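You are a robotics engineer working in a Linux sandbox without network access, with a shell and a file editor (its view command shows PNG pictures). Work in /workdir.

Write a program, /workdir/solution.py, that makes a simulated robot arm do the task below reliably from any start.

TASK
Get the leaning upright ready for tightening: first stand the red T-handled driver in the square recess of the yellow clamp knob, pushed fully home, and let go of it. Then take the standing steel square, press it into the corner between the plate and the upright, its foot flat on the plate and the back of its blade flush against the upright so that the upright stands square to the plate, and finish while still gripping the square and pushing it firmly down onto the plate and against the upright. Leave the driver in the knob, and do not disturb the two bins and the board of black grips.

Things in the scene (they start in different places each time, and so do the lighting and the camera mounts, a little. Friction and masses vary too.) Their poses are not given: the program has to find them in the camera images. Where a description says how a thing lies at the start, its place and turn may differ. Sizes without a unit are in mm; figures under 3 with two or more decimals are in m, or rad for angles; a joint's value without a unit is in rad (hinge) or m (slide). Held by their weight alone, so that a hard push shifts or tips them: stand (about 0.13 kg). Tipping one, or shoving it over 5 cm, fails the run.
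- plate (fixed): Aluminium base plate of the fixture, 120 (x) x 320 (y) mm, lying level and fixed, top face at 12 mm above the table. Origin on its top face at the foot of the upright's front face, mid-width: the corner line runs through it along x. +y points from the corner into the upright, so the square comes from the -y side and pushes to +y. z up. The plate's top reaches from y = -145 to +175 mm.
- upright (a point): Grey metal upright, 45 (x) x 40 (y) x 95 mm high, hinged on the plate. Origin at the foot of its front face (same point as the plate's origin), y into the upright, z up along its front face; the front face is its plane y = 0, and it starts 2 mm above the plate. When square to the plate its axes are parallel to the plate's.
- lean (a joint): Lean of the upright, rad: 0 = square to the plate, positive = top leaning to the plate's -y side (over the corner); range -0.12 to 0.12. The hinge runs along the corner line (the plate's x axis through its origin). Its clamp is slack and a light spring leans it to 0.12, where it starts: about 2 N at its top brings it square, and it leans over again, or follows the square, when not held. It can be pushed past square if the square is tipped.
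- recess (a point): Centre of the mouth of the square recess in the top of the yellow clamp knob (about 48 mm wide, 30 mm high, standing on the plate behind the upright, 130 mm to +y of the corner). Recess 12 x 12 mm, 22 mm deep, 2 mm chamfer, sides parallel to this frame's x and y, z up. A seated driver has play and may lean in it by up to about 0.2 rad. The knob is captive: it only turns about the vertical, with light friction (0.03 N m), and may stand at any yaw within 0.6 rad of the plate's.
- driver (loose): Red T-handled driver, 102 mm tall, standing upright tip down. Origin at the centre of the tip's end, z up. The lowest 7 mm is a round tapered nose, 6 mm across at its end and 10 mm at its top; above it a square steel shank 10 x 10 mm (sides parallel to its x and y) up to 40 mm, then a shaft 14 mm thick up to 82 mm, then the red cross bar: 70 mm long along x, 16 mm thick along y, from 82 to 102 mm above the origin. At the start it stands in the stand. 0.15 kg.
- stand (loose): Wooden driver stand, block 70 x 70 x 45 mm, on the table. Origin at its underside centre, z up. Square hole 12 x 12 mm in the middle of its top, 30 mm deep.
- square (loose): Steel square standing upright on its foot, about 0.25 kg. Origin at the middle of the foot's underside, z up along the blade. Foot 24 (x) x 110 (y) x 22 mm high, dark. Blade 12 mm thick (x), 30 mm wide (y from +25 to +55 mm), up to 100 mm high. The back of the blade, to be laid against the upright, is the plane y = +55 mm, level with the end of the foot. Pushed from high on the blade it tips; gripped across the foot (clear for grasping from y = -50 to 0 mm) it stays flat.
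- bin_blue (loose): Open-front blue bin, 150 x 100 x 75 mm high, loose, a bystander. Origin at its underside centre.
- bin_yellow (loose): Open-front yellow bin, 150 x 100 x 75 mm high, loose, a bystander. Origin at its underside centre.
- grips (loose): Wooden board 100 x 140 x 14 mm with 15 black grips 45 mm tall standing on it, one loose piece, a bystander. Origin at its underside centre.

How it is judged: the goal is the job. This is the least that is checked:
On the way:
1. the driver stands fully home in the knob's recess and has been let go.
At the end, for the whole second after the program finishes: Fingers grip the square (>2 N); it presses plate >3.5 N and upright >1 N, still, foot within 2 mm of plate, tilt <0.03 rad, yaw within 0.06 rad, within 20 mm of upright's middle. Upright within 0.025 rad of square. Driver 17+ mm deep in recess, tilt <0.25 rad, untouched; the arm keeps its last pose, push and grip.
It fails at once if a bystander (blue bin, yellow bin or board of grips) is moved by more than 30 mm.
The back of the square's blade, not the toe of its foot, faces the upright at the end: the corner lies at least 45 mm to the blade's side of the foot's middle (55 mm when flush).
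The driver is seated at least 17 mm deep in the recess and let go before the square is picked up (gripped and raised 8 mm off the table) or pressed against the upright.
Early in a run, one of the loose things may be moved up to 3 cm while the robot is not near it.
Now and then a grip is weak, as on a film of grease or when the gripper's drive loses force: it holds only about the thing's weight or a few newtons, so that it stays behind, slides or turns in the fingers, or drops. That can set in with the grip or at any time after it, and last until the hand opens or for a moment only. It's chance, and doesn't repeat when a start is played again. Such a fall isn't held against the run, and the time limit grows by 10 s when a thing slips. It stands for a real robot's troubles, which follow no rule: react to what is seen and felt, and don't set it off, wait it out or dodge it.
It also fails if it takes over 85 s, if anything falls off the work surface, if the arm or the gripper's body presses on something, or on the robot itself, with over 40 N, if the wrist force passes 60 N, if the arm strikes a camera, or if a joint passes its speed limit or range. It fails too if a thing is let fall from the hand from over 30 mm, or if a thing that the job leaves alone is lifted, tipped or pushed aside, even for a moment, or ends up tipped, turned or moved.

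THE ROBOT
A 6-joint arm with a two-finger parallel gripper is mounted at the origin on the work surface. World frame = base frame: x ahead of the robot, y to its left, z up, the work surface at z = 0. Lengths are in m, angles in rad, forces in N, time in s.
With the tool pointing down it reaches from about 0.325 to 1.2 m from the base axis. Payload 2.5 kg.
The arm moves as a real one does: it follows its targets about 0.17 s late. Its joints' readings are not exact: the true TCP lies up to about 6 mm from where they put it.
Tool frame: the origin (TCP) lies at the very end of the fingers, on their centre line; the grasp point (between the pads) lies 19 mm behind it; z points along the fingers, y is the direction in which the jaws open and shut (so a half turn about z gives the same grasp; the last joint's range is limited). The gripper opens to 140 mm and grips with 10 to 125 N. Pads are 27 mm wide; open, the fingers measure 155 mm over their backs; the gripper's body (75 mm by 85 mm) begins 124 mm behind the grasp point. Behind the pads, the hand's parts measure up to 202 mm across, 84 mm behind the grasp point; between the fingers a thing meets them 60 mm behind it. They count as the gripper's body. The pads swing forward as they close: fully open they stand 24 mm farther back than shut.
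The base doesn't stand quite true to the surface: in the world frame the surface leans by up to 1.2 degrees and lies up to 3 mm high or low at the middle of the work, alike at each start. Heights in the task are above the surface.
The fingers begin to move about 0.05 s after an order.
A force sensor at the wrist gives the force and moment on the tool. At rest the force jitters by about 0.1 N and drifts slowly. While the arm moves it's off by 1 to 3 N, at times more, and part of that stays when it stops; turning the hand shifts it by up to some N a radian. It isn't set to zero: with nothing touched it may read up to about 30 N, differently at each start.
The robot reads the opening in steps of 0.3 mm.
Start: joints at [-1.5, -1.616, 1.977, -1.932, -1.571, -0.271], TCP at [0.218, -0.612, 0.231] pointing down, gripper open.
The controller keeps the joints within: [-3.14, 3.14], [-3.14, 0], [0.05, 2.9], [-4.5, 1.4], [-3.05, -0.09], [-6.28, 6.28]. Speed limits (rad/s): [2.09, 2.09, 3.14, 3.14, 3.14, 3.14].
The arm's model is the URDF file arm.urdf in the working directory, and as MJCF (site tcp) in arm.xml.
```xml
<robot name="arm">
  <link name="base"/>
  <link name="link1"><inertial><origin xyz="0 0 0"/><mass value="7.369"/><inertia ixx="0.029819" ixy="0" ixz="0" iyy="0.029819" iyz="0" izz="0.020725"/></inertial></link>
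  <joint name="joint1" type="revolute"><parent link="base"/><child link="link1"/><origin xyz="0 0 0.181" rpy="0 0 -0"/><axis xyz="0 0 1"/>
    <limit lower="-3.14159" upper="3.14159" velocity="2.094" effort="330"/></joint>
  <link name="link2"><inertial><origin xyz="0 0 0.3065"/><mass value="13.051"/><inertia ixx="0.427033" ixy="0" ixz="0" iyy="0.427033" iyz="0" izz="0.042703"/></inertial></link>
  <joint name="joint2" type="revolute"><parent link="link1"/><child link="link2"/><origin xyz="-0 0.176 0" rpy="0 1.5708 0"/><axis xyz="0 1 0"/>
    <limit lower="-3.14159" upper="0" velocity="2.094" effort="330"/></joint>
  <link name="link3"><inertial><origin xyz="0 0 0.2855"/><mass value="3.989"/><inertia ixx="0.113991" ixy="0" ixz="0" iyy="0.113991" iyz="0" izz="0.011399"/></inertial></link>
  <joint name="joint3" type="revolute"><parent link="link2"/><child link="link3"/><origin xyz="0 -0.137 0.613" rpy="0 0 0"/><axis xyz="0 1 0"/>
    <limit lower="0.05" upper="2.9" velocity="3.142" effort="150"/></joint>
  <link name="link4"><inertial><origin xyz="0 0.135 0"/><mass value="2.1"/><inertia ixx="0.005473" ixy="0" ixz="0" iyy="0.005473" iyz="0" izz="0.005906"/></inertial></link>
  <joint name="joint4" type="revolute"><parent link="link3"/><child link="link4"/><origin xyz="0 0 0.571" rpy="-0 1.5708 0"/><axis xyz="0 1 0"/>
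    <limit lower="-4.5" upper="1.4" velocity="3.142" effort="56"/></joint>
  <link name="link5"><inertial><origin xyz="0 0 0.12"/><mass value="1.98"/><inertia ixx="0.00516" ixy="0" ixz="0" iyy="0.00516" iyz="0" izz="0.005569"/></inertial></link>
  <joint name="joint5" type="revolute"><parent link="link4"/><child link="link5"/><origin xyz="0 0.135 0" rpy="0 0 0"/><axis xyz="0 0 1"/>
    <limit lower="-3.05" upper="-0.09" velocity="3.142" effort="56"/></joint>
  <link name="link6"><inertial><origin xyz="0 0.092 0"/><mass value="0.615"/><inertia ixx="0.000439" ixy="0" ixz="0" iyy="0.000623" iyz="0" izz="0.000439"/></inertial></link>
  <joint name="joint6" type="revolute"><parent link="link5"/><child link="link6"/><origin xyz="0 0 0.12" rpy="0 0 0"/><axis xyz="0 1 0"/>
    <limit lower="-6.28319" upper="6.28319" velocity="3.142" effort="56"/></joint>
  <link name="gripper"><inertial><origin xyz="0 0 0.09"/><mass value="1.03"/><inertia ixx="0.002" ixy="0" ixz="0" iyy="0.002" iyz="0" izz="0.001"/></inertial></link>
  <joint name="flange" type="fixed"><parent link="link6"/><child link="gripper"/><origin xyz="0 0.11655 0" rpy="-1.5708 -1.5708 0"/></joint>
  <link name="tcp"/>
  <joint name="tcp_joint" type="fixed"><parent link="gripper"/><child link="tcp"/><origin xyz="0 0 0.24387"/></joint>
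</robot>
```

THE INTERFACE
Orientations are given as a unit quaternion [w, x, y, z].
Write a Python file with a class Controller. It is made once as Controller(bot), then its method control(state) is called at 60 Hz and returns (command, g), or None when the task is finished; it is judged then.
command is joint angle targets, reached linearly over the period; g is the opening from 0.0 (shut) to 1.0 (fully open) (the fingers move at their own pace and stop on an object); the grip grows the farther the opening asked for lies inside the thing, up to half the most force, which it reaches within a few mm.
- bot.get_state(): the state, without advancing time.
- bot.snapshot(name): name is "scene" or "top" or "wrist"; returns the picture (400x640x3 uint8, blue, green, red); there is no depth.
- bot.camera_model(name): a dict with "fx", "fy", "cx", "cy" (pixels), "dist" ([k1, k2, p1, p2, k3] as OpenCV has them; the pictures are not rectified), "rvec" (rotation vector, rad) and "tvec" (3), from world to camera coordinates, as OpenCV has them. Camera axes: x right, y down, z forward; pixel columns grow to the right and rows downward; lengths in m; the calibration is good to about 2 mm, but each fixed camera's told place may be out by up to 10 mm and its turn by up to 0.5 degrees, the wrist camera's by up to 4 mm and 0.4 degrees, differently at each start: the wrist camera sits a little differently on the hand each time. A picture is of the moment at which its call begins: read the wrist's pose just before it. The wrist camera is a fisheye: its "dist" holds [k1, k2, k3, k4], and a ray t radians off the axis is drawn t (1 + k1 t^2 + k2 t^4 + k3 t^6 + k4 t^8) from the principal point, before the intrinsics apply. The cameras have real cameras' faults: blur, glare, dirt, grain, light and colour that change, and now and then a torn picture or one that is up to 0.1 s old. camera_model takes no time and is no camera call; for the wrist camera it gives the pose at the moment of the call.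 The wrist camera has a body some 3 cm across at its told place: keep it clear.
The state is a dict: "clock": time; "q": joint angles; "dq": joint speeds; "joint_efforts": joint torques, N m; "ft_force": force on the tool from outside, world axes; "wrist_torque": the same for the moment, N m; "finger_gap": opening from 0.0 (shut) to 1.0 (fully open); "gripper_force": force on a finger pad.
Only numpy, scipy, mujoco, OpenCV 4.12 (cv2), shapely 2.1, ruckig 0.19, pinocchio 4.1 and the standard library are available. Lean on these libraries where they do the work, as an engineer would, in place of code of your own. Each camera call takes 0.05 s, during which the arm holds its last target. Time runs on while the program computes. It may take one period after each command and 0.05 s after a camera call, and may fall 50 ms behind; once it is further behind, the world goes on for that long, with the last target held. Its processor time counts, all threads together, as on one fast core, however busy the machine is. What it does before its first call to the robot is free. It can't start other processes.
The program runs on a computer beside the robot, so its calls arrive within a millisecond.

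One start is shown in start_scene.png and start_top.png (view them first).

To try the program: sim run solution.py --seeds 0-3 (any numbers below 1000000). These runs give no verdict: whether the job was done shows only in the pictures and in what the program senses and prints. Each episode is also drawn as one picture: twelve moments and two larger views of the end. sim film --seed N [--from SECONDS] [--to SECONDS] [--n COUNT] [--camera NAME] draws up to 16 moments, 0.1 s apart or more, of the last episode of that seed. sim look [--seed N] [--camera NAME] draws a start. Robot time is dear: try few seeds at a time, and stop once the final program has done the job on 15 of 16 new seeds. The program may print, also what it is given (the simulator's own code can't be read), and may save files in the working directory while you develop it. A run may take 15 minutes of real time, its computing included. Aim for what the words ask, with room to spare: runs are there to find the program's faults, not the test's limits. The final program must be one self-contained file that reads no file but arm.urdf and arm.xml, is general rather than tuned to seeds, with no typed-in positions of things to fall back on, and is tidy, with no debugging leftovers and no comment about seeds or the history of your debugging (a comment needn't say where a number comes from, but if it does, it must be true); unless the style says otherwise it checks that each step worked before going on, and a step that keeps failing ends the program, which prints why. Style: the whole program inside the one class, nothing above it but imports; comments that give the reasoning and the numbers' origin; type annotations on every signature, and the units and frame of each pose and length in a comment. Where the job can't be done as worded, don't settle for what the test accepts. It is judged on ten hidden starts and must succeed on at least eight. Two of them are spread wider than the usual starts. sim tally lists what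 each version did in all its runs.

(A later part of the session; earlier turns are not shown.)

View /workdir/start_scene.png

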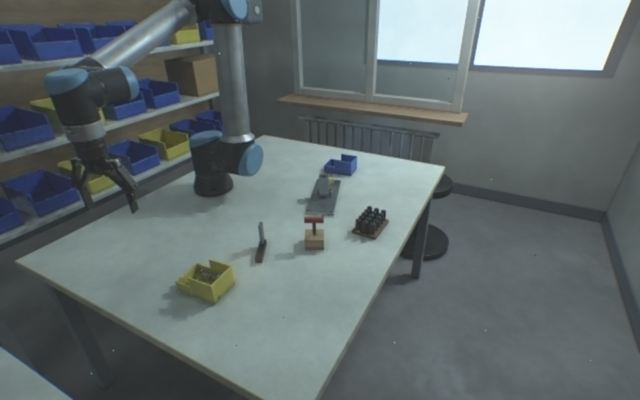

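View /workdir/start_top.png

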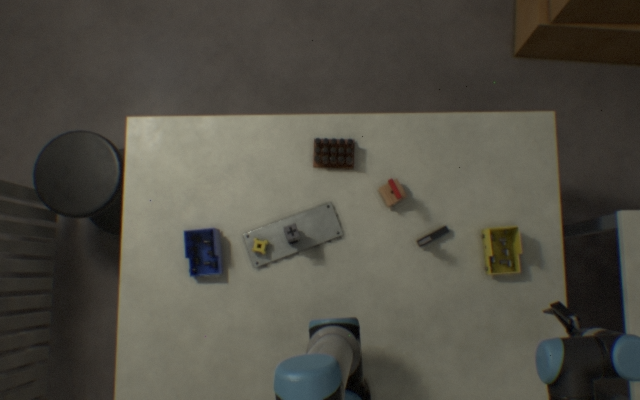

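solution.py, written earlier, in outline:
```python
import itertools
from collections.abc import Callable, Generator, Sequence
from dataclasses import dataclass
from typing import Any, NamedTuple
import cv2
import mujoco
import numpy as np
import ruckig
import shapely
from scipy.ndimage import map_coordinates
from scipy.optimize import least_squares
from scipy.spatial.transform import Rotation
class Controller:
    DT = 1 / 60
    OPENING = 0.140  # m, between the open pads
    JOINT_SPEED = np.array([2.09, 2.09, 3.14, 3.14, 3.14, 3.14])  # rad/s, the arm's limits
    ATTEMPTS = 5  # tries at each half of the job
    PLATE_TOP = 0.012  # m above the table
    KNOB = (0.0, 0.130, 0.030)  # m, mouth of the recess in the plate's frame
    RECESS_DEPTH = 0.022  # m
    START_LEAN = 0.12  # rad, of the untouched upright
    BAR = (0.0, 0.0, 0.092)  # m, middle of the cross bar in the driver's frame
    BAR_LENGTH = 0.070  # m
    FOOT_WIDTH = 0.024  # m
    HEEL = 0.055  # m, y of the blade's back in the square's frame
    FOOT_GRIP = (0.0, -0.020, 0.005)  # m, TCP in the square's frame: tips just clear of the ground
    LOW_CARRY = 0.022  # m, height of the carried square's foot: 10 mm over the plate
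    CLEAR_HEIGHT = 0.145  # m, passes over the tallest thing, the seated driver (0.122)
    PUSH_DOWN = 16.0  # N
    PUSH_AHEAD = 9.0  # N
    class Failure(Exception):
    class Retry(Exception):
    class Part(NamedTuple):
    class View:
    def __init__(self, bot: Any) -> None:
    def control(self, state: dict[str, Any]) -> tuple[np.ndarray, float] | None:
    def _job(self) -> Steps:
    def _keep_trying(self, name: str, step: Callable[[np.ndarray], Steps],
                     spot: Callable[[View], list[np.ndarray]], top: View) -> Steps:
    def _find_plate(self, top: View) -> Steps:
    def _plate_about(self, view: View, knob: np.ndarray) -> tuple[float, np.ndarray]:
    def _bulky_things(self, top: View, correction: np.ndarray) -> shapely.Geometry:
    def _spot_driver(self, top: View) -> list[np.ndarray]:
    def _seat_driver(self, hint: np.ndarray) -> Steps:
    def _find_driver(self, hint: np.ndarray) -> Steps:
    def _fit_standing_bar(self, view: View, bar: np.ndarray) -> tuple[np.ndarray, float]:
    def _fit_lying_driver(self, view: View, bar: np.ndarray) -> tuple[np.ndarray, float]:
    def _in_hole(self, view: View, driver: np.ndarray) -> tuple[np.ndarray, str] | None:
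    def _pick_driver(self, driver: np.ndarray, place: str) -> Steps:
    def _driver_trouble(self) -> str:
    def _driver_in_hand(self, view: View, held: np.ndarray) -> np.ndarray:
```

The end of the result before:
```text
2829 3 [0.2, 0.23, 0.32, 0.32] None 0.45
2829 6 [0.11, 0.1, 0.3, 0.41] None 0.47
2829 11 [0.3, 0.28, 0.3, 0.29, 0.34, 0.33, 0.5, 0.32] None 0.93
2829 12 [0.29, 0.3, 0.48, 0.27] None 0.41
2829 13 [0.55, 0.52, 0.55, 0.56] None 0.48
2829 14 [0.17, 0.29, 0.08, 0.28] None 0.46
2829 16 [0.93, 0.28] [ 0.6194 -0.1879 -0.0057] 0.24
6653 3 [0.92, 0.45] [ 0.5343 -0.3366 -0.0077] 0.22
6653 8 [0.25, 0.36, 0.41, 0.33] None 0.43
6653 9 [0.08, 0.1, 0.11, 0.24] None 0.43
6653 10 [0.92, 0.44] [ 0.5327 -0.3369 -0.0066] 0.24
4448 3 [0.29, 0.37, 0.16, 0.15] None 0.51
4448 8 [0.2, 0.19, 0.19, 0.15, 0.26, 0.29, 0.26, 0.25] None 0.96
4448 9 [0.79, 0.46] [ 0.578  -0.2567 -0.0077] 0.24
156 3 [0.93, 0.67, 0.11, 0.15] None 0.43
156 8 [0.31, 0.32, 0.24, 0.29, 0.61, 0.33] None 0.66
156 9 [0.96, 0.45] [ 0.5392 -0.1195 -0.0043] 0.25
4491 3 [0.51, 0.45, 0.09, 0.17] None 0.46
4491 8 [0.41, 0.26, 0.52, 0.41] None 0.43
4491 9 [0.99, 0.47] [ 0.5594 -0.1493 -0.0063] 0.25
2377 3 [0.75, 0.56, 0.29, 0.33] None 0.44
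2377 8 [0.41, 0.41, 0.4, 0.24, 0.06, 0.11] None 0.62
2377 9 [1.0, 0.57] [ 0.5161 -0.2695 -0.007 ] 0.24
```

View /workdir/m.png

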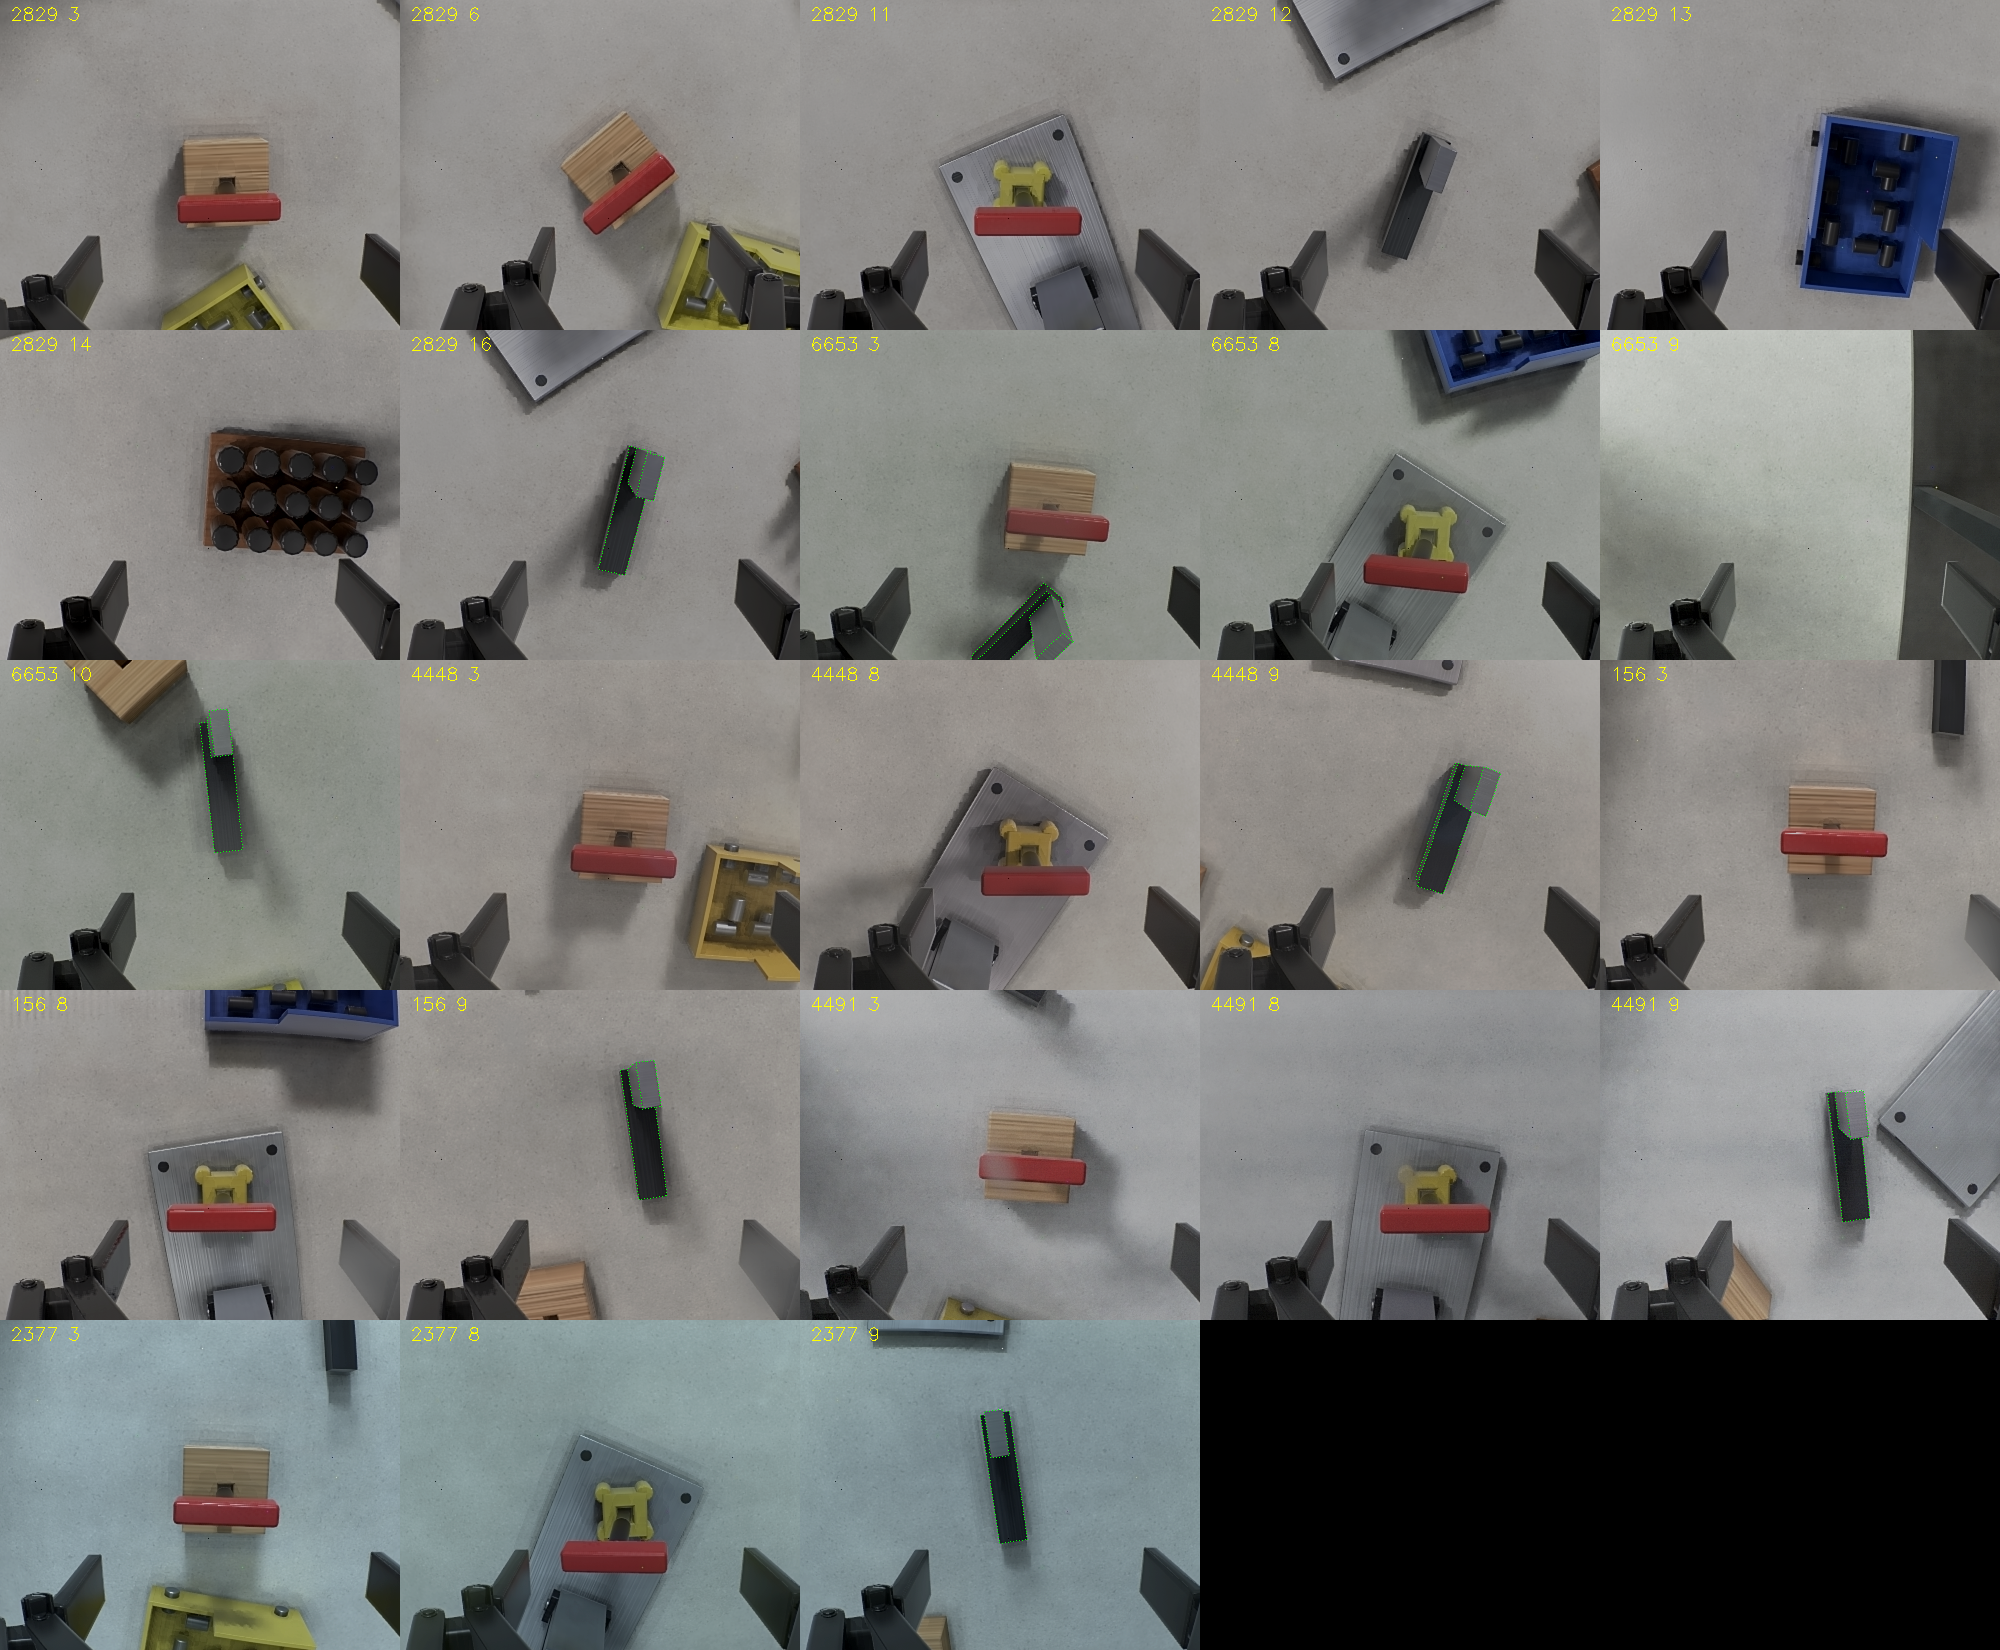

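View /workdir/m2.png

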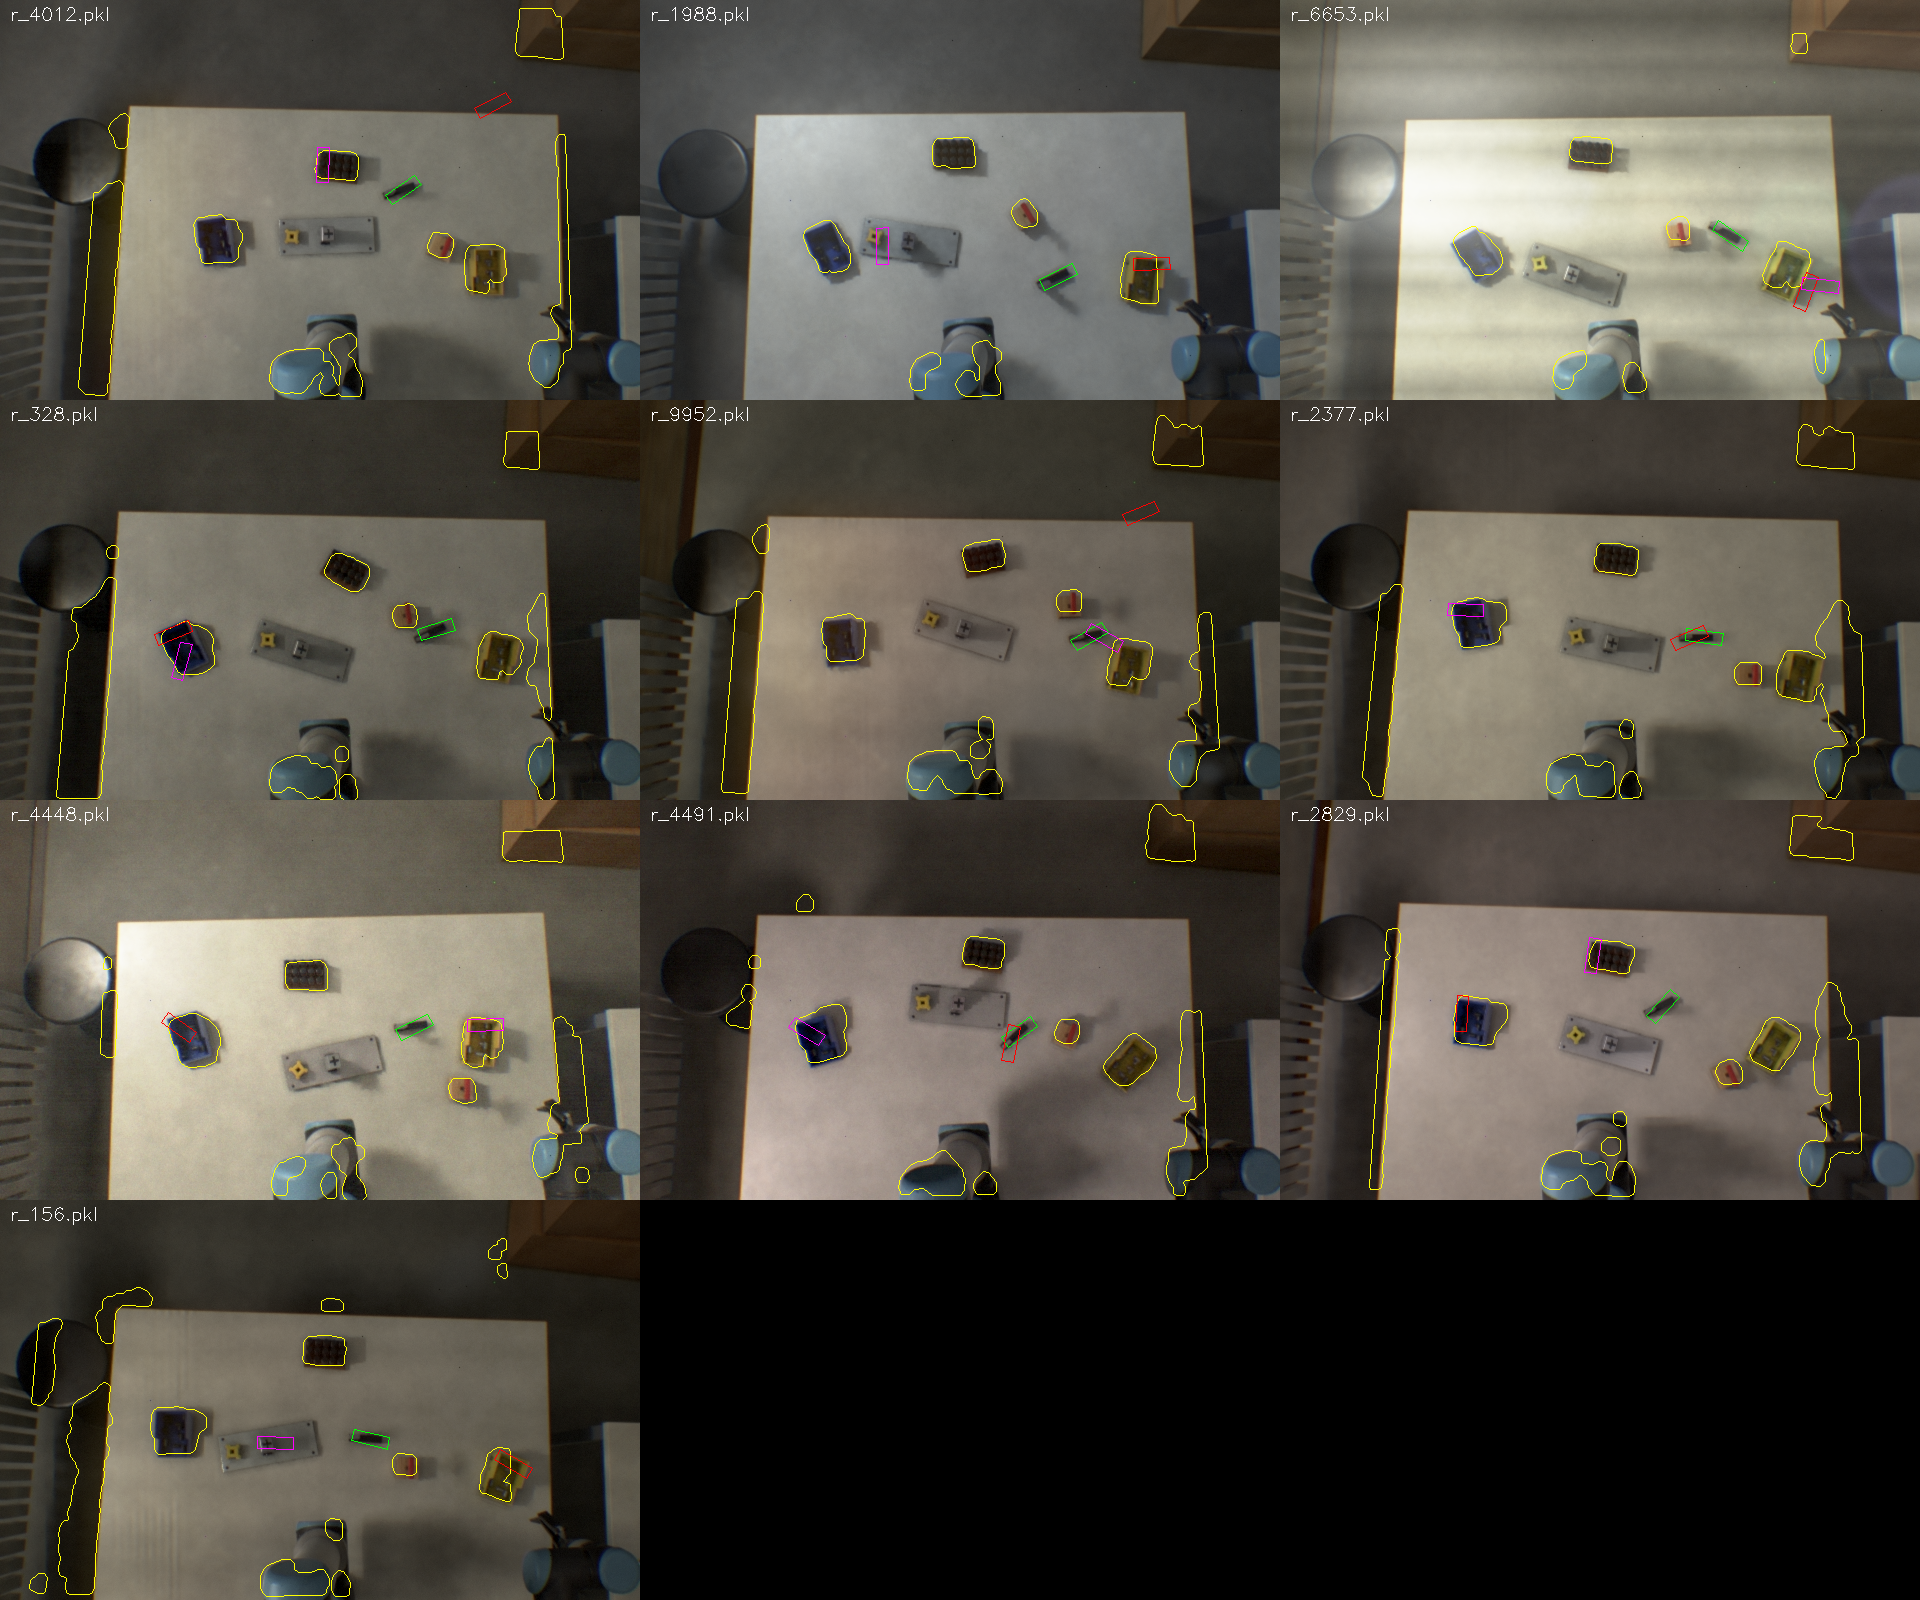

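```bash
cd /workdir; cat > dev/a9.py <<'E'
import sys,pickle,time,glob; sys.path.insert(0,'.')
import numpy as np,cv2
from solution import Controller
out=[]
for fn,i in (('2829',12),('2829',16),('9952',12),('4012',9),('4448',9),('156',9)):
    shots,log,fits,plate=pickle.load(open(f'dev/data/r_{fn}.pkl','rb'))
    class B:
        def get_state(s): return shots[0]['st']
    c=Controller(B()); c.plate=plate; c.mount_fix=fits[-1]['mount']; s=shots[i]; v=c._view('wrist',s['im'],s['cam'],s['st']); im=cv2.convertScaleAbs(s['im'],alpha=1.3)
    for p,col in zip(c._search(v,'dark',(.024,.08),.02,c._apply(v.tool,(.02,0,0)),.17,3),((0,255,0),(0,0,255),(255,0,255))):
        cv2.polylines(im,[c._project(v,c._apply(p,[[.012,.04,0],[.012,-.04,0],[-.012,-.04,0],[-.012,.04,0]])).round().astype(np.int32)],True,col)
    out.append(im)
cv2.imwrite('m.png',np.vstack([np.hstack(out[i:i+3]) for i in range(0,len(out),3)]))
E
python3 dev/a9.py
```

View /workdir/m.png

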